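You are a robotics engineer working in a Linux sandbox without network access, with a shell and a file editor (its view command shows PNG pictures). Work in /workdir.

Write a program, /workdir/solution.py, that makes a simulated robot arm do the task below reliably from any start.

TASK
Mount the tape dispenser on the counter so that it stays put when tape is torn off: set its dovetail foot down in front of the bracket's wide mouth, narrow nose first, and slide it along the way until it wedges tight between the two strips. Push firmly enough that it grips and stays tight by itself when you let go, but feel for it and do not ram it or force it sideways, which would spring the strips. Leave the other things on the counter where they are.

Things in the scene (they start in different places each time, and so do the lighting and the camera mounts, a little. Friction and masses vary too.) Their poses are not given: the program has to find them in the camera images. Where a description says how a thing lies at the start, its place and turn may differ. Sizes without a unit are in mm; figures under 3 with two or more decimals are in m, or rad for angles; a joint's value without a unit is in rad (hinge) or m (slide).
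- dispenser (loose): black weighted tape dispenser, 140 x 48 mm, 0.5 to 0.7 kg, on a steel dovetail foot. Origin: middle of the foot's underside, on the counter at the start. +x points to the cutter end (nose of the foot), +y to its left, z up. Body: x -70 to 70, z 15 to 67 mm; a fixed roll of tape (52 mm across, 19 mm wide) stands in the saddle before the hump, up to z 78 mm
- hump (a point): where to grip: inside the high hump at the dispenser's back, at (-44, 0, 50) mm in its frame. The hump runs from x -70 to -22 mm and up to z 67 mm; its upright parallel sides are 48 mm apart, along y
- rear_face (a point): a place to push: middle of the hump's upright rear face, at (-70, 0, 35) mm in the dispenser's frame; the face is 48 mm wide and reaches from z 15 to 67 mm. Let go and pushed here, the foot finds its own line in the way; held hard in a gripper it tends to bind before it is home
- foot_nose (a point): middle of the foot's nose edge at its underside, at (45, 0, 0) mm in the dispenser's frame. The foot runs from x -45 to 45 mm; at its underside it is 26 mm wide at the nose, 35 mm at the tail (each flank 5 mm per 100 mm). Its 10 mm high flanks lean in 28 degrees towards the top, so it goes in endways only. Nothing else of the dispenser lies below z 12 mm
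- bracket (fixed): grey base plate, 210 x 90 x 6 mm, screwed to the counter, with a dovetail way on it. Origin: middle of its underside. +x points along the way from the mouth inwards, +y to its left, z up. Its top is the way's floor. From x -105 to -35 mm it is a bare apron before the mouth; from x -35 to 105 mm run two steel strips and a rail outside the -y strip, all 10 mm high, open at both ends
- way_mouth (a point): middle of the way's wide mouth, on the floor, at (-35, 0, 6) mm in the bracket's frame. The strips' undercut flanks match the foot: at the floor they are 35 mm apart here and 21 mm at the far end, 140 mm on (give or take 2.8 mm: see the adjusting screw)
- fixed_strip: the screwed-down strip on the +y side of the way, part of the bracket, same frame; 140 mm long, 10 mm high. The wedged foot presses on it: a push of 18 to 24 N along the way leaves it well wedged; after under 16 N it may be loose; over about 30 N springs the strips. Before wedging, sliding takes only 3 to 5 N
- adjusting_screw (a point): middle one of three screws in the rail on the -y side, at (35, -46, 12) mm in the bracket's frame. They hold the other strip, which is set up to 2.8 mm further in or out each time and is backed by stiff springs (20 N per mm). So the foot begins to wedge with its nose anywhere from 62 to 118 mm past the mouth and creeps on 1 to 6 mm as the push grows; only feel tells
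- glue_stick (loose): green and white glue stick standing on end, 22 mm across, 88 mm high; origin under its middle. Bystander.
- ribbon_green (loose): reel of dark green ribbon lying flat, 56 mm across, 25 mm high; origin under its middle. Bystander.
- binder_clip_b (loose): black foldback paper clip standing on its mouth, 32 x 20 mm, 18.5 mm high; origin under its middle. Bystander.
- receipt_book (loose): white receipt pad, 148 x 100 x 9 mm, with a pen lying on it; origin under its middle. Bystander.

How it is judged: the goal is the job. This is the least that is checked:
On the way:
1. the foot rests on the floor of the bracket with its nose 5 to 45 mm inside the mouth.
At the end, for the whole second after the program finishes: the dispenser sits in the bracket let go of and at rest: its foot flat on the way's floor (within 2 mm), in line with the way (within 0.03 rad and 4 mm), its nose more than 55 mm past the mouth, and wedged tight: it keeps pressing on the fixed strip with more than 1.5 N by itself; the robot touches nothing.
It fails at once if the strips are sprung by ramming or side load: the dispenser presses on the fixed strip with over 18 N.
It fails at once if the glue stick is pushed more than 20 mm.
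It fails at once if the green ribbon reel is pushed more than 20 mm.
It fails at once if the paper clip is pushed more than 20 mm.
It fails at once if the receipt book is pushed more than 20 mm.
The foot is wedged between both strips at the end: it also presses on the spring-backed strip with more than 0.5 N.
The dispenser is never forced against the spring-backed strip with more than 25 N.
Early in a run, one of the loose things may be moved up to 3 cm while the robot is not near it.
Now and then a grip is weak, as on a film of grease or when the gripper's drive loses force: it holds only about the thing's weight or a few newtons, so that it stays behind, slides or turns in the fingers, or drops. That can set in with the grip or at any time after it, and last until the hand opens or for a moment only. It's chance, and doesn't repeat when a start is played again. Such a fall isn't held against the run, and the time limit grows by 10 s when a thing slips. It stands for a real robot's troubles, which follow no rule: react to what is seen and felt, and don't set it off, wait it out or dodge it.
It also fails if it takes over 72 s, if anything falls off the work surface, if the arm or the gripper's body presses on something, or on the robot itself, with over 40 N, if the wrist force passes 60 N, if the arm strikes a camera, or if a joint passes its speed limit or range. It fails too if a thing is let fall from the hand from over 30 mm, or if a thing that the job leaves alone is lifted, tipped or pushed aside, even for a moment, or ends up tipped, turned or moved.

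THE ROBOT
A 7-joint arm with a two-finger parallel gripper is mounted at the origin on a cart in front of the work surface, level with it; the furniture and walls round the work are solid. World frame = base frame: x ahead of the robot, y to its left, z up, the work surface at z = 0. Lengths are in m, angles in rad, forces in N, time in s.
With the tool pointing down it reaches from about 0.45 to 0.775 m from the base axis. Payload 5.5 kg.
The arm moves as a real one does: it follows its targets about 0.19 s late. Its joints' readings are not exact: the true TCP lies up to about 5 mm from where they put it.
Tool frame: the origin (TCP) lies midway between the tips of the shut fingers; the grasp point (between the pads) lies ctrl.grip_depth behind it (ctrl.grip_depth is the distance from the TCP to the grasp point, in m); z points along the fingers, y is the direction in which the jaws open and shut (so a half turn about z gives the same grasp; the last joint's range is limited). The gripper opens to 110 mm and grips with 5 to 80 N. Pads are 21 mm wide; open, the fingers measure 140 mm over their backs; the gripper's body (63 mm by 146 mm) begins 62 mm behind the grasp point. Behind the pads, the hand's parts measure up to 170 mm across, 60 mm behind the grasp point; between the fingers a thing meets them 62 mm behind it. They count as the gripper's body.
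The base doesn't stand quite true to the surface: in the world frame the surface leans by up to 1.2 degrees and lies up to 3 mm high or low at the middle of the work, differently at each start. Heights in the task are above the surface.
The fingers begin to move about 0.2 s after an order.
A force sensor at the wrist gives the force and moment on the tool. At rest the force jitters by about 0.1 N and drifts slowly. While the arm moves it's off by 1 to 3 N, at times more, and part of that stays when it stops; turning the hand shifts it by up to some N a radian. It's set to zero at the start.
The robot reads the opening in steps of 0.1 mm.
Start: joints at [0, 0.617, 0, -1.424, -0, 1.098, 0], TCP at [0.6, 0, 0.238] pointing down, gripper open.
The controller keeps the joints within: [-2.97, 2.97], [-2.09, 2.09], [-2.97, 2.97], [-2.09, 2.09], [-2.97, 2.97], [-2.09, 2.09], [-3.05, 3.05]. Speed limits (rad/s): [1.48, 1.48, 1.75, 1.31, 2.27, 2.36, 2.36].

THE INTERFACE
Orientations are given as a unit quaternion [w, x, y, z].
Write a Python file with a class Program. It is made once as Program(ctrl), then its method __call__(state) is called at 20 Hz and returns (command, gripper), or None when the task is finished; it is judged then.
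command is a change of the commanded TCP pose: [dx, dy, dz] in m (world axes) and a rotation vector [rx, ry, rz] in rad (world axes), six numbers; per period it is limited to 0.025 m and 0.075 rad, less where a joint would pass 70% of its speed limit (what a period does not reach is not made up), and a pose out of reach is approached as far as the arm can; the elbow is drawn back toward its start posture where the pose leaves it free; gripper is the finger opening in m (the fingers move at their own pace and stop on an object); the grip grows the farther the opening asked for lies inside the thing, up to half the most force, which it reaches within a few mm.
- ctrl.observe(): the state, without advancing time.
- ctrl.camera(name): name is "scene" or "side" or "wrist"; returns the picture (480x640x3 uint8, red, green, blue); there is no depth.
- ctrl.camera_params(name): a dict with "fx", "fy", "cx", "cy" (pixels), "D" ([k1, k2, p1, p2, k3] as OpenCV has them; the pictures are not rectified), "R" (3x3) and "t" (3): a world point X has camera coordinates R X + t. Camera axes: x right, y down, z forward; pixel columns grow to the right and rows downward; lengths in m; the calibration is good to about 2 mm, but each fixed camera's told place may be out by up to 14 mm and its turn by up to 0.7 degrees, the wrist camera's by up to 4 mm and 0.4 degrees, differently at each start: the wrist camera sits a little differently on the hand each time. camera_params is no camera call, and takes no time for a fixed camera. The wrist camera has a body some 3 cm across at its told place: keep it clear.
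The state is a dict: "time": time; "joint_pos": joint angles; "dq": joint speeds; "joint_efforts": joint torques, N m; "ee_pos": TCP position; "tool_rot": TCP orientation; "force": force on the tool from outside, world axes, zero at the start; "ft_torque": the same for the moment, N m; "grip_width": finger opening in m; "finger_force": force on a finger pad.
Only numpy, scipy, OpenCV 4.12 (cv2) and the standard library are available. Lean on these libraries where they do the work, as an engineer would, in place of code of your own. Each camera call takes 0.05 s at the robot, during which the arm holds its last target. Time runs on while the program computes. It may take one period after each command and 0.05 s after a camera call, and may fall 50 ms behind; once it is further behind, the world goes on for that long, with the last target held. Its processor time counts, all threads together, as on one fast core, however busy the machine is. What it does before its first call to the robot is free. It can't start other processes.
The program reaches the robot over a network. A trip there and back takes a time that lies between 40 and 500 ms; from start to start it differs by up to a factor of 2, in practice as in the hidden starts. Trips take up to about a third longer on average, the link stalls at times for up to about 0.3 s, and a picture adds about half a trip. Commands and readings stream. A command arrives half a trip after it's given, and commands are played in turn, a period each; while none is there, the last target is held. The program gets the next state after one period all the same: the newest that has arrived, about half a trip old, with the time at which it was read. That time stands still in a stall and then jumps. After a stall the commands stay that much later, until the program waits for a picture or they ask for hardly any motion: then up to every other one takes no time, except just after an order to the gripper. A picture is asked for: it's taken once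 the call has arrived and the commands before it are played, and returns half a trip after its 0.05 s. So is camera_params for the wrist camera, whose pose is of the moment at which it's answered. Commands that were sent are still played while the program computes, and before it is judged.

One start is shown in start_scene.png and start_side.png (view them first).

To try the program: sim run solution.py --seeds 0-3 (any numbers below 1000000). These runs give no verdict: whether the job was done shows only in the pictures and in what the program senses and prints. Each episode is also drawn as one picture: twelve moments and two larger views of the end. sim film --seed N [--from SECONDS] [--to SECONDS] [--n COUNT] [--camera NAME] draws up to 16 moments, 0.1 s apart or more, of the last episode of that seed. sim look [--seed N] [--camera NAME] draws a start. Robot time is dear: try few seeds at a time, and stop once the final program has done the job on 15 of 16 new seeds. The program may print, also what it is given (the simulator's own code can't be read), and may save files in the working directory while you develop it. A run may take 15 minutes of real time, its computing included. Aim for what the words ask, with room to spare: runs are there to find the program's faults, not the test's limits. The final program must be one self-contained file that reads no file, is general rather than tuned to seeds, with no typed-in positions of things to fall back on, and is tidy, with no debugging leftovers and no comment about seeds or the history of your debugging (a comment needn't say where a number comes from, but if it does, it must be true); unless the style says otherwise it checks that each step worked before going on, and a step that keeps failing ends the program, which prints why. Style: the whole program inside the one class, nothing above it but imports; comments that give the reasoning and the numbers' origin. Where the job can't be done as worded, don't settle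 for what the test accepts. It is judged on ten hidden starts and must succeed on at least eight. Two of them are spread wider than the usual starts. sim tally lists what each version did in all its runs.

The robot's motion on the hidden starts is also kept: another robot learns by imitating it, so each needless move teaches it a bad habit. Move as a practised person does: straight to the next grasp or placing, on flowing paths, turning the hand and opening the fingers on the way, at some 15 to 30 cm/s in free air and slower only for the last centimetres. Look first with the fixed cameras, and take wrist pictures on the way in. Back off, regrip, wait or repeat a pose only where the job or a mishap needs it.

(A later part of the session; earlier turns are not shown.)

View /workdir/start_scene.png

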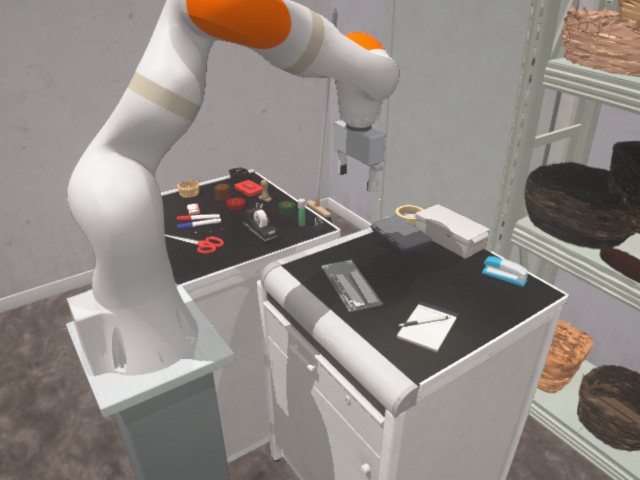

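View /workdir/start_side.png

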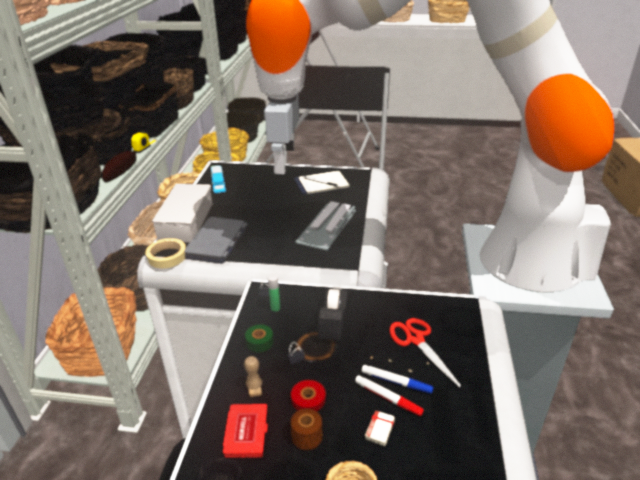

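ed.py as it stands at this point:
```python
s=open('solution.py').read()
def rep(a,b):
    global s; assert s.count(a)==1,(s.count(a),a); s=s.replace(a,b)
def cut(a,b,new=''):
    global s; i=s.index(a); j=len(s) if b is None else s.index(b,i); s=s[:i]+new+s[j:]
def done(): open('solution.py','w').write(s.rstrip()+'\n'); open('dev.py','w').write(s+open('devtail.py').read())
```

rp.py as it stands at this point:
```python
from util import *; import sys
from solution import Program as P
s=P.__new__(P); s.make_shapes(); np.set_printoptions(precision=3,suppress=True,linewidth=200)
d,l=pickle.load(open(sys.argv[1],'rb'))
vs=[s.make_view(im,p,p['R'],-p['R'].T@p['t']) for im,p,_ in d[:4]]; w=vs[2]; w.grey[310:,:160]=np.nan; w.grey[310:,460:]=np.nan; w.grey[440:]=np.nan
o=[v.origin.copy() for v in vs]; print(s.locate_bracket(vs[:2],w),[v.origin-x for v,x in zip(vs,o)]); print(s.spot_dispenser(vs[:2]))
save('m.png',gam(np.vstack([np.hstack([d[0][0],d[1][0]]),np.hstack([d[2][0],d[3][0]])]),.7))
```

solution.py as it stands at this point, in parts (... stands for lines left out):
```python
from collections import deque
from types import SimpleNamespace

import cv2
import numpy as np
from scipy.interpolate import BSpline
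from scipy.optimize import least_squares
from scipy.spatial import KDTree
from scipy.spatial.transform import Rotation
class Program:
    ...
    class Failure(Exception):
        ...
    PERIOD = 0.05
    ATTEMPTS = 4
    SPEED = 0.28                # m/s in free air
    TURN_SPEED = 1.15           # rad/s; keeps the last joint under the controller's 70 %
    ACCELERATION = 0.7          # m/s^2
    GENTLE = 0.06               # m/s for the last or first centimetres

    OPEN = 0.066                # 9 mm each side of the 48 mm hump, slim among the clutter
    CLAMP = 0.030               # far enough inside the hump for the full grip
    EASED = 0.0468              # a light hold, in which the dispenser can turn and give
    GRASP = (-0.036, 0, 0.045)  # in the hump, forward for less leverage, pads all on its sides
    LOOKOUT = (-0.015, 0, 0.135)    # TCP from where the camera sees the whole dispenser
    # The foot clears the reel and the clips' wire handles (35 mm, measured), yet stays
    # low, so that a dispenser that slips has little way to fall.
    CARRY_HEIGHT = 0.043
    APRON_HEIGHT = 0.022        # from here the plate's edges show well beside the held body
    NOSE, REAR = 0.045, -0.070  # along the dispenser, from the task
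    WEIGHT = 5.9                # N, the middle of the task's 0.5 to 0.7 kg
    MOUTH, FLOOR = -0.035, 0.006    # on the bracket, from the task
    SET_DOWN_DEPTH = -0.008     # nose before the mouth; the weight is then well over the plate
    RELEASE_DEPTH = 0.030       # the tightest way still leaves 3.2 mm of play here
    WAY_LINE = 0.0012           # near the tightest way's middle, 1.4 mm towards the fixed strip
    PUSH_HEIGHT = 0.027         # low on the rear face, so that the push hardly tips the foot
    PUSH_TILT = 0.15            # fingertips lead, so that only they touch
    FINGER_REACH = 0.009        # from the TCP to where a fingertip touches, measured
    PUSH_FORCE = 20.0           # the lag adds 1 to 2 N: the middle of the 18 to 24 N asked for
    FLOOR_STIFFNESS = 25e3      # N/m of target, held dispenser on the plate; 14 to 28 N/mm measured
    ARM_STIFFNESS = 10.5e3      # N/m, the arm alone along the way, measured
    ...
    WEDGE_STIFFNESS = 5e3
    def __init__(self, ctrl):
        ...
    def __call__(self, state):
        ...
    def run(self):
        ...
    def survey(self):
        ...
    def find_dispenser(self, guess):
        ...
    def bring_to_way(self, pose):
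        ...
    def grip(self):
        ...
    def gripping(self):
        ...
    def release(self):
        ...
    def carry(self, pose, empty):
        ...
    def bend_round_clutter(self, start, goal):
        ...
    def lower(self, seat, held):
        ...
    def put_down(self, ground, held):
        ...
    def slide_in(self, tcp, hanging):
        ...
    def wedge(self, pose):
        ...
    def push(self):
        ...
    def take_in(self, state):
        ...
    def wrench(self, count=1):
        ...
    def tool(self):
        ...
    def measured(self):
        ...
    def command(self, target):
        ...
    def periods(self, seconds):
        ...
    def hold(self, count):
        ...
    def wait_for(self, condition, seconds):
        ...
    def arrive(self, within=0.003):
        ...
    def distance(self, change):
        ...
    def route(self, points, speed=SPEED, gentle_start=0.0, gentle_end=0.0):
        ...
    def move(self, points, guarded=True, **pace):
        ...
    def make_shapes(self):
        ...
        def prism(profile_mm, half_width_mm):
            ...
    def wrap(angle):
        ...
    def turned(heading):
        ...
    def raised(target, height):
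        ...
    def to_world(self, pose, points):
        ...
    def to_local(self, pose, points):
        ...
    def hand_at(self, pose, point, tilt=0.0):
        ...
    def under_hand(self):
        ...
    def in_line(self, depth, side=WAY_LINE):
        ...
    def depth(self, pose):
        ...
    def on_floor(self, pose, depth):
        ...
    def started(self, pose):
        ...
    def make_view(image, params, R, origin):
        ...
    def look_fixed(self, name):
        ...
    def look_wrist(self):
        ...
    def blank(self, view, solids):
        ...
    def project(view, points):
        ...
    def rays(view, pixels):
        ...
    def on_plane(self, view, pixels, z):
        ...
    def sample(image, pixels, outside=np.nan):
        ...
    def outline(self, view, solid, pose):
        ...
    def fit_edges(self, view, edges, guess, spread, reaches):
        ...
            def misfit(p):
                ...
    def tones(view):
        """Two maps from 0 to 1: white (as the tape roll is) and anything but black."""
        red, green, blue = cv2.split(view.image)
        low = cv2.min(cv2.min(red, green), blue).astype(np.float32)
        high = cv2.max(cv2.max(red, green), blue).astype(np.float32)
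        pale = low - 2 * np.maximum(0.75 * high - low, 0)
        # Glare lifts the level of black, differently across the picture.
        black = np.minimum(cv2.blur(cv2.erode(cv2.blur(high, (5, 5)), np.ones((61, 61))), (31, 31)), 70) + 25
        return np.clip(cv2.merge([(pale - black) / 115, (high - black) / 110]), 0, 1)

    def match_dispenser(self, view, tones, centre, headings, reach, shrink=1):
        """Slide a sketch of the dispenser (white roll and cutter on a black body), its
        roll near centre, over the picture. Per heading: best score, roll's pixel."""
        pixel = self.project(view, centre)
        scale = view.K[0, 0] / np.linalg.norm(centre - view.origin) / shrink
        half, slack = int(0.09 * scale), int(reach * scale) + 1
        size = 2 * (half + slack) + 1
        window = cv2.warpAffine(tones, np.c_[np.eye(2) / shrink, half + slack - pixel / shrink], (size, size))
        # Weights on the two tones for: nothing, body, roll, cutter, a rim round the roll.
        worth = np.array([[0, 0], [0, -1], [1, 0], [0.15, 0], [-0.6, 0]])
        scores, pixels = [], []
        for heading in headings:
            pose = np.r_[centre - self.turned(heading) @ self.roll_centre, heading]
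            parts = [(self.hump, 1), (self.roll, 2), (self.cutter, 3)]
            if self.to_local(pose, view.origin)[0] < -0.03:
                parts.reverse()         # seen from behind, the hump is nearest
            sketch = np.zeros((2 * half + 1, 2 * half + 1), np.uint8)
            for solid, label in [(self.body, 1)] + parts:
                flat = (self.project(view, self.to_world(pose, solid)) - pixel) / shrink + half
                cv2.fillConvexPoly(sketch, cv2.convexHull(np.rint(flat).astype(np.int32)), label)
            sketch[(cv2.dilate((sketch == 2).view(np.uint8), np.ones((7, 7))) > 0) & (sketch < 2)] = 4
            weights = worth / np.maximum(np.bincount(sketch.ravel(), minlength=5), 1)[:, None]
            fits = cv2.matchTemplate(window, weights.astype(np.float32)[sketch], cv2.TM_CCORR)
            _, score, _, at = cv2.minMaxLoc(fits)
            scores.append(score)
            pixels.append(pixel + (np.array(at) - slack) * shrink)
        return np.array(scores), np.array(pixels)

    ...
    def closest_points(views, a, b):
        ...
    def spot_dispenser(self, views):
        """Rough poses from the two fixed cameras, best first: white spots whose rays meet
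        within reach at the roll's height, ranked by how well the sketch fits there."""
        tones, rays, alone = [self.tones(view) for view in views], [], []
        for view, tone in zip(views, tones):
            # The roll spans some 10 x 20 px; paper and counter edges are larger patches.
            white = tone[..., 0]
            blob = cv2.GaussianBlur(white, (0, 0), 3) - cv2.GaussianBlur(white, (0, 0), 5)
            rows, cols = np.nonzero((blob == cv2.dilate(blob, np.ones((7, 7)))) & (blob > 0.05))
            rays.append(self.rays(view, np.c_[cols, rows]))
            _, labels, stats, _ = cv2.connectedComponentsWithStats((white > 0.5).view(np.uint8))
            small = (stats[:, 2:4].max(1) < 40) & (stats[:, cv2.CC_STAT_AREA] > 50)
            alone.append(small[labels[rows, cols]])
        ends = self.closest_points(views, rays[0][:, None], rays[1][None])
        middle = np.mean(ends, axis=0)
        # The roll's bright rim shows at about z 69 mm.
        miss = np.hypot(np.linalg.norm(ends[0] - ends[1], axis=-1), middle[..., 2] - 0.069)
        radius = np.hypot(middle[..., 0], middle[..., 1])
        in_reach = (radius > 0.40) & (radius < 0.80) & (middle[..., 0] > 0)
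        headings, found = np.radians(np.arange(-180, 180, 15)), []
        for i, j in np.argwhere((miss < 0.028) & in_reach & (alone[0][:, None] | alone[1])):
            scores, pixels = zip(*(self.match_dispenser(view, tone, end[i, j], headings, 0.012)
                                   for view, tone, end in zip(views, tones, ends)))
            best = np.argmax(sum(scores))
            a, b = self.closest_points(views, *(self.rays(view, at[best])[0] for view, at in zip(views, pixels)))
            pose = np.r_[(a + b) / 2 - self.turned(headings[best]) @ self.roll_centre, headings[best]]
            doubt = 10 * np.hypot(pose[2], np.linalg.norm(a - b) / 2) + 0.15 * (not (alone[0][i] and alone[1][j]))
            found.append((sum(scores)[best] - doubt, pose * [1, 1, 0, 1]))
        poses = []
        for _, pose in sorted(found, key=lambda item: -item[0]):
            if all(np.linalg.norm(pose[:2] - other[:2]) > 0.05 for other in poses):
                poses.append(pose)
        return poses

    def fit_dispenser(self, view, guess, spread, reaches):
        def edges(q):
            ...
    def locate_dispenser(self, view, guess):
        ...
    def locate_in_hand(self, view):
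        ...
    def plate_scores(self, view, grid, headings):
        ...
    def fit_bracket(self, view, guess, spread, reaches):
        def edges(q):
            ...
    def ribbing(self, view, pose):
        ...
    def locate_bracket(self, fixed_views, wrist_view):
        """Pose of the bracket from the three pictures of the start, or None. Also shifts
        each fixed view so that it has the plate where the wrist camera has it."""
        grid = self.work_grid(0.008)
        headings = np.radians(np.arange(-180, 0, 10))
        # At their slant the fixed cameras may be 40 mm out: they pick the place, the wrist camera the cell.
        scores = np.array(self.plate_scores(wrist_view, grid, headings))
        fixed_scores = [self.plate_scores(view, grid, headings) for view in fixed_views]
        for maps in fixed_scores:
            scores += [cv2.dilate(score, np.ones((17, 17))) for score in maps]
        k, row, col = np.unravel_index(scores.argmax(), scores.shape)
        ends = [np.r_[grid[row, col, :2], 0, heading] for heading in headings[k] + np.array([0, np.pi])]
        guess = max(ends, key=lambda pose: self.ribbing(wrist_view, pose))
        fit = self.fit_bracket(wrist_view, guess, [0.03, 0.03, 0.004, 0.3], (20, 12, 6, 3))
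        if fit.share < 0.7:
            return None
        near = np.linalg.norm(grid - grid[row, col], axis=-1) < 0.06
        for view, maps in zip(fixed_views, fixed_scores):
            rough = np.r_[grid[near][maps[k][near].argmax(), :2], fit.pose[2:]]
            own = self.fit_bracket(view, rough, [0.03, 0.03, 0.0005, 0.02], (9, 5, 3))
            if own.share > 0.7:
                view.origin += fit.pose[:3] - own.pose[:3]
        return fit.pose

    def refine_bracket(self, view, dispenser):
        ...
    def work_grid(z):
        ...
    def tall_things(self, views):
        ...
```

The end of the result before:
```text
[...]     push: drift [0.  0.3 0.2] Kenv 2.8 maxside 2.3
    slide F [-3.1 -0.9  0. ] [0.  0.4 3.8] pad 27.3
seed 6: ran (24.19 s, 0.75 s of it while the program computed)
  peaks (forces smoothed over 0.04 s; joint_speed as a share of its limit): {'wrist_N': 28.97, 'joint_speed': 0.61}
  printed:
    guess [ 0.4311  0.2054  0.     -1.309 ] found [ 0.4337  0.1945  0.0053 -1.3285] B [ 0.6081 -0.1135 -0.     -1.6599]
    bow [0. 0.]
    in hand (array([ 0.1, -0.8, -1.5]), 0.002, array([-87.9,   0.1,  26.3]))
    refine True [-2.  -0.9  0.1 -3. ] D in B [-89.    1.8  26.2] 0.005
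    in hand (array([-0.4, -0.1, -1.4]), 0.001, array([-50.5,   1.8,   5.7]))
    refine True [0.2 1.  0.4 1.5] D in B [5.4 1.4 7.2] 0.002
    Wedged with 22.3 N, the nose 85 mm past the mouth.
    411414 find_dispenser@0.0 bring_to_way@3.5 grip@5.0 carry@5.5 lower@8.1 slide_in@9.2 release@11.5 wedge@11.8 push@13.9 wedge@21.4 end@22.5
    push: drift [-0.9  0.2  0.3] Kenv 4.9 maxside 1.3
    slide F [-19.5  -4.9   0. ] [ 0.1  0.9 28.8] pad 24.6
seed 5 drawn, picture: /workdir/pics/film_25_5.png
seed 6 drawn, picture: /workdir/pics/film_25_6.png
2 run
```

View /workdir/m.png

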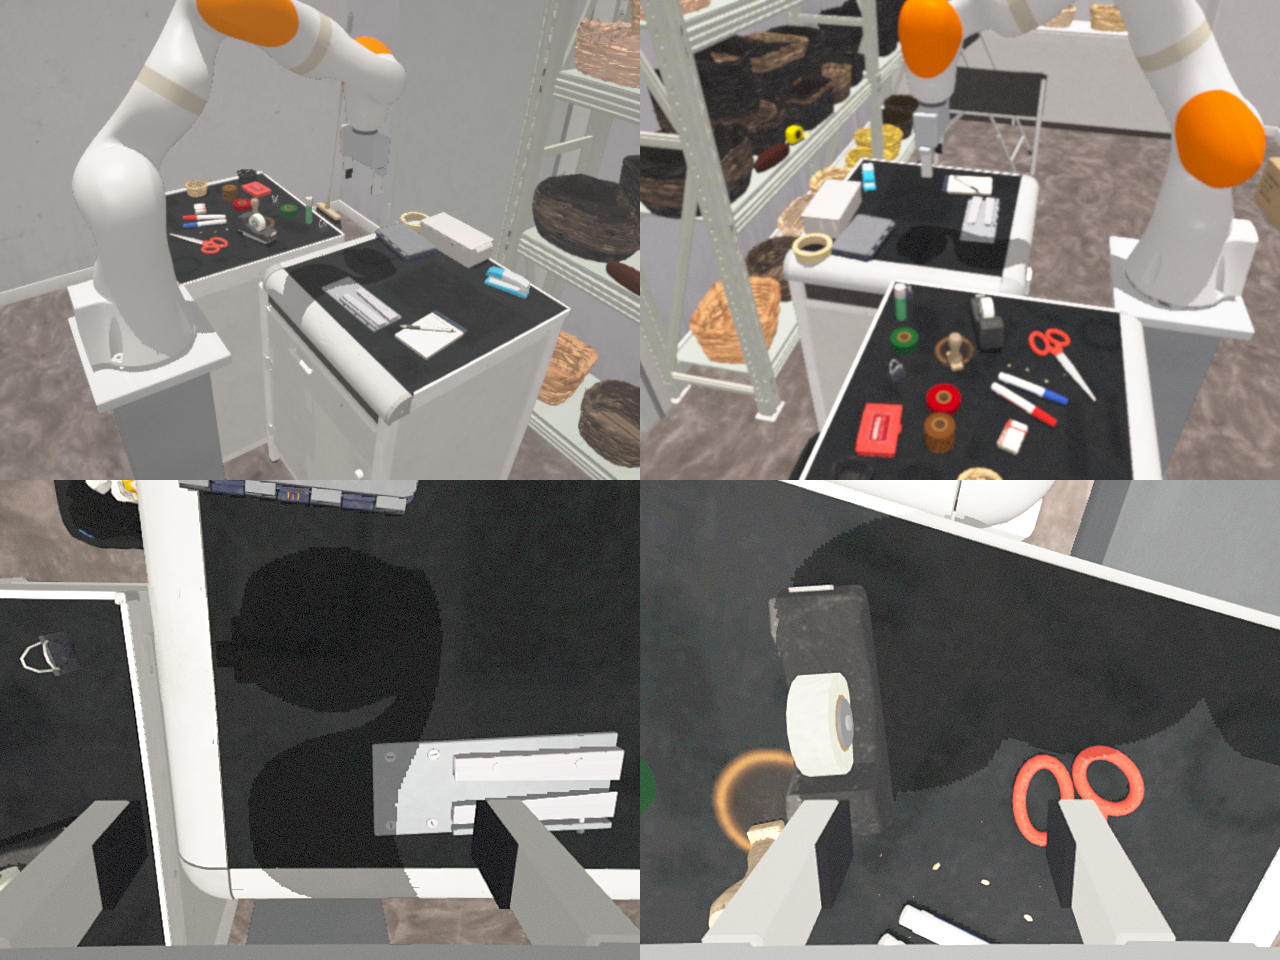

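```bash
cd /workdir; sed -e 's/^            found.append((sum(scores)/            print(middle[i,j],round(miss[i,j],3),alone[0][i],alone[1][j],pose,np.array([x[best] for x in scores]),round(doubt,2))\n&/' -e 's/(miss < 0.028) & in_reach & (alone\[0\]\[:, None\] | alone\[1\])/(miss<0.04)\&(np.linalg.norm(middle[...,:2]-[.42,.27],axis=-1)<.07)/' solution.py > dbg.py; sed 's/from solution/from dbg/' rp.py > rp2.py; python3 rp2.py data/r410276.pkl; for f in data/r4*.pkl; do python3 rp.py $f | head -1; done
```

```text
[ 0.501 -0.155 -0.012 -1.519] [array([-0.007, -0.005, -0.   ]), array([-0.012,  0.03 , -0.   ]), array([0., 0., 0.]), array([0., 0., 0.])]
[0.481 0.282 0.097] 0.029 False False [ 0.49   0.275  0.035 -1.571] [-0.026  0.647] 0.5
[0.426 0.237 0.081] 0.039 True False [0.432 0.236 0.013 1.309] [0.561 0.285] 0.43
[0.397 0.244 0.069] 0.028 True False [ 0.386  0.239  0.009 -1.309] [0.622 0.597] 0.34
[0.422 0.289 0.044] 0.033 True False [ 0.421  0.286 -0.016 -1.309] [0.629 0.825] 0.31
[array([ 0.421,  0.286, -0.   , -1.309]), array([ 0.386,  0.239,  0.   , -1.309]), array([ 0.49 ,  0.275,  0.   , -1.571])]
[ 0.501 -0.155 -0.012 -1.519] [array([-0.007, -0.005, -0.   ]), array([-0.012,  0.03 , -0.   ]), array([0., 0., 0.]), array([0., 0., 0.])]
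[ 0.608 -0.113 -0.    -1.66 ] [array([-0.013, -0.023,  0.   ]), array([-0.004,  0.   , -0.   ]), array([0., 0., 0.]), array([0., 0., 0.])]
[ 0.55  -0.075 -0.007 -1.86 ] [array([-0.008, -0.028, -0.   ]), array([-0.019, -0.018, -0.   ]), array([0., 0., 0.]), array([0., 0., 0.])]
[ 0.614 -0.103 -0.005 -1.865] [array([ 0.004, -0.011,  0.   ]), array([-0.002, -0.004,  0.   ]), array([0., 0., 0.]), array([0., 0., 0.])]
[ 0.628 -0.138 -0.008 -1.728] [array([ 0.003, -0.004,  0.   ]), array([-0.002,  0.005, -0.   ]), array([0., 0., 0.]), array([0., 0., 0.])]
[ 0.546 -0.061 -0.003 -1.261] [array([-0.012, -0.003,  0.   ]), array([-0.   ,  0.009, -0.   ]), array([0., 0., 0.]), array([0., 0., 0.])]
```

```bash
cd /workdir; python3 - <<'E'
from ed import *
rep("view.origin += fit.pose[:3] - own.pose[:3]","view.origin += np.r_[fit.pose[:2], 0] - own.pose[:3]")
rep("so that it has the plate where the wrist camera has it.","so that it has the plate where the wrist camera has it, at z = 0.")
cut("        # The roll's bright rim","            best = np.argmax","""        # The roll's brightest spot shows at about z 66 mm.
        miss = np.hypot(np.linalg.norm(ends[0] - ends[1], axis=-1), middle[..., 2] - 0.066)
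        radius = np.hypot(middle[..., 0], middle[..., 1])
        in_reach = (radius > 0.40) & (radius < 0.80) & (middle[..., 0] > 0)
        headings, found = np.radians(np.arange(-180, 180, 18)), []

        @cache
        def match(k, spot):
            view, ray = views[k], rays[k][spot]
            centre = view.origin + ray * (self.roll_centre[2] - view.origin[2]) / ray[2]
            return self.match_dispenser(view, tones[k], centre, headings, 0.015)

        for i, j in np.argwhere((miss < 0.035) & in_reach & (alone[0][:, None] | alone[1])):
            if any(alone[k][spot] and match(k, spot)[0].max() < 0.4 for k, spot in ((0, i), (1, j))):
                continue        # the real one scores 0.5 or more in each picture
            scores, pixels = zip(match(0, i), match(1, j))
""")
rep("from types import","from functools import cache\nfrom types import")
rep("EASED = 0.0468              # a light hold, in which","EASED = 0.0476              # a hold of about 10 N, in which")
done()
E
sed -e 's/^        poses = \[\]$/        f=sorted(found,key=lambda x:-x[0]); print("margin %.2f %.2f"%(f[0][0],f[0][0]-max([0]+[a for a,p in f if np.linalg.norm(p[:2]-f[0][1][:2])>.04])),end=" ")\n&/' solution.py > dbg.py; sed 's/from solution/from dbg/' tv2.py > tv3.py; python3 tv3.py;  for f in data/r4*.pkl; do python3 rp2.py $f | tail -1|cut -c1-70; done
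```

```text
margin 1.31 0.59 1 [ 0.546 -0.061 -0.003 -1.261] [ 0.434  0.208  0.    -1.571] 0.44 0.118
margin 1.09 0.31 2 [ 0.55  -0.075 -0.007 -1.859] [ 0.43   0.259  0.    -1.885] 0.29 0.034
margin 1.18 0.37 3 [ 0.501 -0.155 -0.012 -1.519] [ 0.422  0.282  0.    -1.257] 0.37 0.034
margin 1.32 0.32 4 [ 0.614 -0.103 -0.005 -1.865] [ 0.464  0.298  0.    -1.571] 0.37 0.033
margin 1.00 0.32 5 [ 0.628 -0.137 -0.008 -1.729] [ 0.451  0.279  0.    -1.885] 0.25 0.032
margin 0.98 0.12 6 [ 0.608 -0.114 -0.    -1.66 ] [ 0.463  0.215  0.    -1.571] 0.33 0.034
margin 1.29 0.49 7 [ 0.586 -0.067 -0.002 -1.763] [ 0.488  0.325  0.    -1.571] 0.41 0.035
margin 1.23 0.61 8 [ 0.539 -0.084 -0.006 -1.374] [ 0.447  0.327  0.    -1.885] 0.34 0.037
margin 1.36 0.50 9 [ 0.642 -0.066 -0.005 -1.38 ] [ 0.401  0.3    0.    -1.885] 0.41 0.034
margin 1.22 0.60 10 [ 0.615 -0.148 -0.006 -1.82 ] [ 0.499  0.303  0.    -1.571] 0.29 0.034
margin 1.39 0.54 11 [ 0.542 -0.108 -0.009 -1.906] [ 0.507  0.347  0.    -1.571] 0.37 0.032
margin 1.17 0.39 12 [ 0.523 -0.111 -0.003 -1.803] [ 0.487  0.313  0.    -1.571] 0.36 0.035
margin 1.25 0.45 13 [ 0.604 -0.065 -0.003 -1.744] [ 0.451  0.273  0.    -1.571] 0.33 0.037
margin 1.17 0.44 14 [ 0.54  -0.161 -0.011 -1.325] [ 0.414  0.26   0.    -1.885] 0.31 0.035
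margin 1.30 0.52 15 [ 0.601 -0.101 -0.006 -1.894] [ 0.508  0.329  0.    -1.257] 0.45 0.034
margin 1.39 0.72 16 [ 0.562 -0.077 -0.001 -1.685] [ 0.433  0.301  0.    -1.571] 0.3 0.035
margin 1.05 0.37 17 [ 0.581 -0.15  -0.003 -1.669] [ 0.437  0.204  0.    -1.571] 0.29 0.034
margin 1.01 0.19 18 [ 0.549 -0.127 -0.    -1.873] [ 0.527  0.208 -0.    -1.257] 0.4 0.033
margin 1.32 0.53 19 [ 0.574 -0.059 -0.006 -1.888] [ 0.497  0.325  0.    -1.571] 0.35 0.034
margin 1.52 1.34 20 [ 0.499 -0.139 -0.006 -1.561] [ 0.441  0.308  0.    -1.885] 0.25 0.033
margin 1.09 0.25 21 [ 0.574 -0.124 -0.001 -1.862] [ 0.457  0.278  0.    -1.257] 0.28 0.034
margin 1.03 0.06 22 [ 0.561 -0.111 -0.009 -1.464] [ 0.409  0.248  0.    -2.199] 0.36 0.036
margin 1.17 0.45 23 [ 0.59  -0.062  0.002 -1.848] [ 0.469  0.28   0.    -1.571] 0.24 0.033
margin 1.30 0.52 24 [ 0.587 -0.124 -0.009 -1.564] [ 0.453  0.336  0.    -1.571] 0.36 0.034
margin 1.18 0.54 25 [ 0.505 -0.118 -0.002 -1.666] [ 0.432  0.269  0.    -1.257] 0.32 0.036
margin 1.29 0.32 26 [ 0.559 -0.114 -0.006 -1.434] [ 0.517  0.264  0.    -1.571] 0.38 0.034
margin 1.25 0.51 27 [ 0.546 -0.101 -0.008 -1.695] [ 0.463  0.284  0.    -1.571] 0.26 0.033
margin 1.11 0.44 28 [ 0.575 -0.055 -0.004 -1.902] [ 0.415  0.269  0.    -1.571] 0.3 0.034
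margin 1.16 0.50 29 [ 0.544 -0.089 -0.002 -1.74 ] [ 0.398  0.286  0.    -1.257] 0.36 0.035
margin 1.33 0.50 30 [ 0.489 -0.164 -0.015 -1.511] [ 0.404  0.285  0.    -1.257] 0.4 0.034
margin 0.97 0.11 31 [ 0.648 -0.194 -0.001 -1.598] [ 0.342  0.532 -0.    -1.885] 0.36 0.032
margin 1.28 0.44 32 [ 0.524 -0.136 -0.005 -1.704] [ 0.451  0.255  0.    -1.571] 0.37 0.035
margin 1.07 0.26 33 [ 0.58  -0.122 -0.006 -1.752] [ 0.437  0.287  0.    -2.199] 0.43 0.031
margin 1.10 0.39 34 [ 0.552 -0.117 -0.009 -1.468] [ 0.501  0.278  0.    -1.571] 0.3 0.034
margin 1.10 0.21 35 [ 0.579 -0.103 -0.01  -1.252] [ 0.439  0.282  0.    -1.571] 0.43 0.032
margin 1.27 0.52 36 [ 0.562 -0.172 -0.006 -1.641] [ 0.42   0.276  0.    -1.571] 0.28 0.034
margin 1.23 0.45 37 [ 0.575 -0.053 -0.009 -1.436] [ 0.468  0.184  0.    -1.571] 0.4 0.033
margin 1.30 0.53 38 [ 0.55  -0.081 -0.007 -1.486] [ 0.413  0.317  0.    -1.571] 0.35 0.034
margin 1.12 0.29 39 [ 0.587 -0.142 -0.005 -1.708] [ 0.49   0.288  0.    -1.571] 0.41 0.036
margin 1.10 0.25 40 [ 0.597 -0.077 -0.006 -1.881] [ 0.434  0.261  0.    -1.885] 0.3 0.035
[nan nan nan nan  0.]
margin 1.25 0.45 [array([ 0.421,  0.286, -0.   , -1.257]), array([ 0.3
margin 1.01 0.78 [array([ 0.429,  0.203,  0.   , -1.257]), array([ 0.3
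margin 1.14 0.39 [array([ 0.428,  0.255,  0.   , -1.885]), array([ 0.3
margin 1.38 1.06 [array([ 0.461,  0.295,  0.   , -1.571]), array([ 0.3
margin 1.09 0.49 [array([ 0.446,  0.268,  0.   , -1.885]), array([0.31
margin 1.33 0.72 [array([ 0.435,  0.209,  0.   , -1.571]), array([0.31
```

```bash
cd /workdir; python3 - <<'E'
from ed import *
rep("Two maps from 0 to 1: white (as the tape roll is) and anything but black.","Three maps from 0 to 1: white (as the tape roll is), anything but black, and coloured.")
rep("        pale = low - 2 * np.maximum(0.75 * high - low, 0)\n","        colour = np.maximum(0.75 * high - low, 0)\n")
rep("cv2.merge([(pale - black) / 115, (high - black) / 110])","cv2.merge([(low - 2 * colour - black) / 115, (high - black) / 110, (colour - 5) / 25])")
rep("on the two tones","on the three tones")
rep("[[0, 0], [0, -1], [1, 0], [0.15, 0], [-0.6, 0]]","[[0, 0, 0], [0, -1, -1], [1, 0, -1], [0.15, 0, 0], [-0.6, 0, -0.6]]")
done()
E
sed -e 's/^        poses = \[\]$/        f=sorted(found,key=lambda x:-x[0]); print("margin %.2f %.2f"%(f[0][0],f[0][0]-max([0]+[a for a,p in f if np.linalg.norm(p[:2]-f[0][1][:2])>.04])),end=" ")\n&/' solution.py > dbg.py; python3 tv3.py | sort -k3 | head -9
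sim run dev.py --seeds 31; sim run dev.py --seeds 40
```

```text
margin 1.07 0.18 35 [ 0.579 -0.103 -0.01  -1.252] [ 0.439  0.282  0.    -1.571] 0.31 0.034
margin 1.00 0.34 18 [ 0.549 -0.127 -0.    -1.873] [ 0.527  0.208 -0.    -1.257] 0.31 0.035
margin 1.09 0.34 40 [ 0.597 -0.077 -0.006 -1.881] [ 0.434  0.261  0.    -1.885] 0.21 0.034
margin 0.96 0.38 6 [ 0.608 -0.114 -0.    -1.66 ] [ 0.463  0.215  0.    -1.571] 0.24 0.033
margin 1.28 0.44 32 [ 0.524 -0.136 -0.005 -1.704] [ 0.451  0.255  0.    -1.571] 0.3 0.035
margin 1.20 0.47 13 [ 0.604 -0.065 -0.003 -1.744] [ 0.451  0.273  0.    -1.571] 0.25 0.036
margin 1.15 0.47 23 [ 0.59  -0.062  0.002 -1.848] [ 0.469  0.28   0.    -1.571] 0.16 0.032
margin 0.86 0.48 31 [ 0.648 -0.194 -0.001 -1.598] [ 0.456  0.256  0.    -1.257] 0.25 0.033
margin 1.16 0.52 29 [ 0.544 -0.089 -0.002 -1.74 ] [ 0.398  0.286  0.    -1.257] 0.22 0.034
seed 31: ran (29.37 s, 1.22 s of it while the program computed)
  peaks (forces smoothed over 0.04 s; joint_speed as a share of its limit): {'wrist_N': 21.53, 'joint_speed': 0.6}
  printed:
    guess [ 0.4486  0.2579 -0.     -1.2566] found [ 0.4338  0.258  -0.0012 -1.0757] B [ 0.6482 -0.1937 -0.0012 -1.5978]
    bow [0. 0.]
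    in hand (array([  1.3,  -3.3, -12.4]), -0.021, array([-86.8,  -2.5,  15.4]))
    refine True [-5.5  2.3 -0.1 -0.7] D in B [-84.7   3.1  15.5] -0.02
    in hand None
    Trying again: the dispenser did not follow into the way.
    guess [ 0.6489 -0.1401  0.0047 -1.5882] found [ 0.6456 -0.1242  0.0046 -1.5855] B [ 0.6427 -0.1913 -0.0013 -1.5985]
    refine True [ 0.2  0.5  1.3 -1.2] D in B [39.9 -2.2  5.3] 0.001
    Wedged with 21.7 N, the nose 120 mm past the mouth.
    412099 find_dispenser@0.0 bring_to_way@3.4 grip@5.0 carry@5.5 lower@8.4 slide_in@9.5 release@11.9 find_dispenser@12.2 wedge@13.9 push@16.2 wedge@26.7 end@27.7
    push: drift [-0.3 -0.1  0.5] Kenv 2.1 maxside 3.0
    slide F [-6.1 -4.4  0. ] [ 0.   0.  13.8] pad 2.3
seed 31 drawn, picture: /workdir/pics/film_26_31.png
1 run
seed 40: ran (28.43 s, 0.88 s of it while the program computed)
  peaks (forces smoothed over 0.04 s; joint_speed as a share of its limit): {'wrist_N': 22.52, 'joint_speed': 0.59}
  printed:
    guess [ 0.4307  0.2683  0.     -1.885 ] found [ 0.4365  0.2502 -0.0035 -1.9721] B [ 0.5968 -0.0773 -0.0061 -1.8809]
    bow [0. 0.]
    in hand None
    Trying again: the dispenser shifted in the fingers.
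    guess [ 0.6253  0.0061  0.0004 -1.8809] found [ 0.6376  0.0325  0.0003 -1.8229] B [ 0.5968 -0.0773 -0.0061 -1.8809]
    in hand (array([ 0.3,  2.7, -2.7]), -0.03, array([-87.7,   3.8,  25.1]))
    refine True [ 2.7 -5.5  0.   0.4] D in B [-92.1  -0.4  25.1] -0.03
    in hand (array([-9.6,  3.5,  1.7]), -0.011, array([-60. ,   2.3,   7.6]))
    refine True [ 0.3 -0.2  0.3  2. ] D in B [-11.5   1.8   8.3] -0.001
    Wedged with 21.2 N, the nose 69 mm past the mouth.
    403685 find_dispenser@0.0 bring_to_way@3.8 grip@5.5 carry@6.0 lower@8.6 put_down@9.7 release@10.0 find_dispenser@10.3 bring_to_way@11.5 grip@13.2 carry@13.7 lower@14.9 bring_to_way@16.0 slide_in@16.1 release@18.1 wedge@18.4 push@20.2 wedge@25.6 end@26.7
    push: drift [-0.3  0.2  0.8] Kenv 2.7 maxside 2.4
    slide F [-4.4 -1.5  0. ] [0.7 0.5 8. ] pad 2.9
seed 40 drawn, picture: /workdir/pics/film_27_40.png
1 run
```

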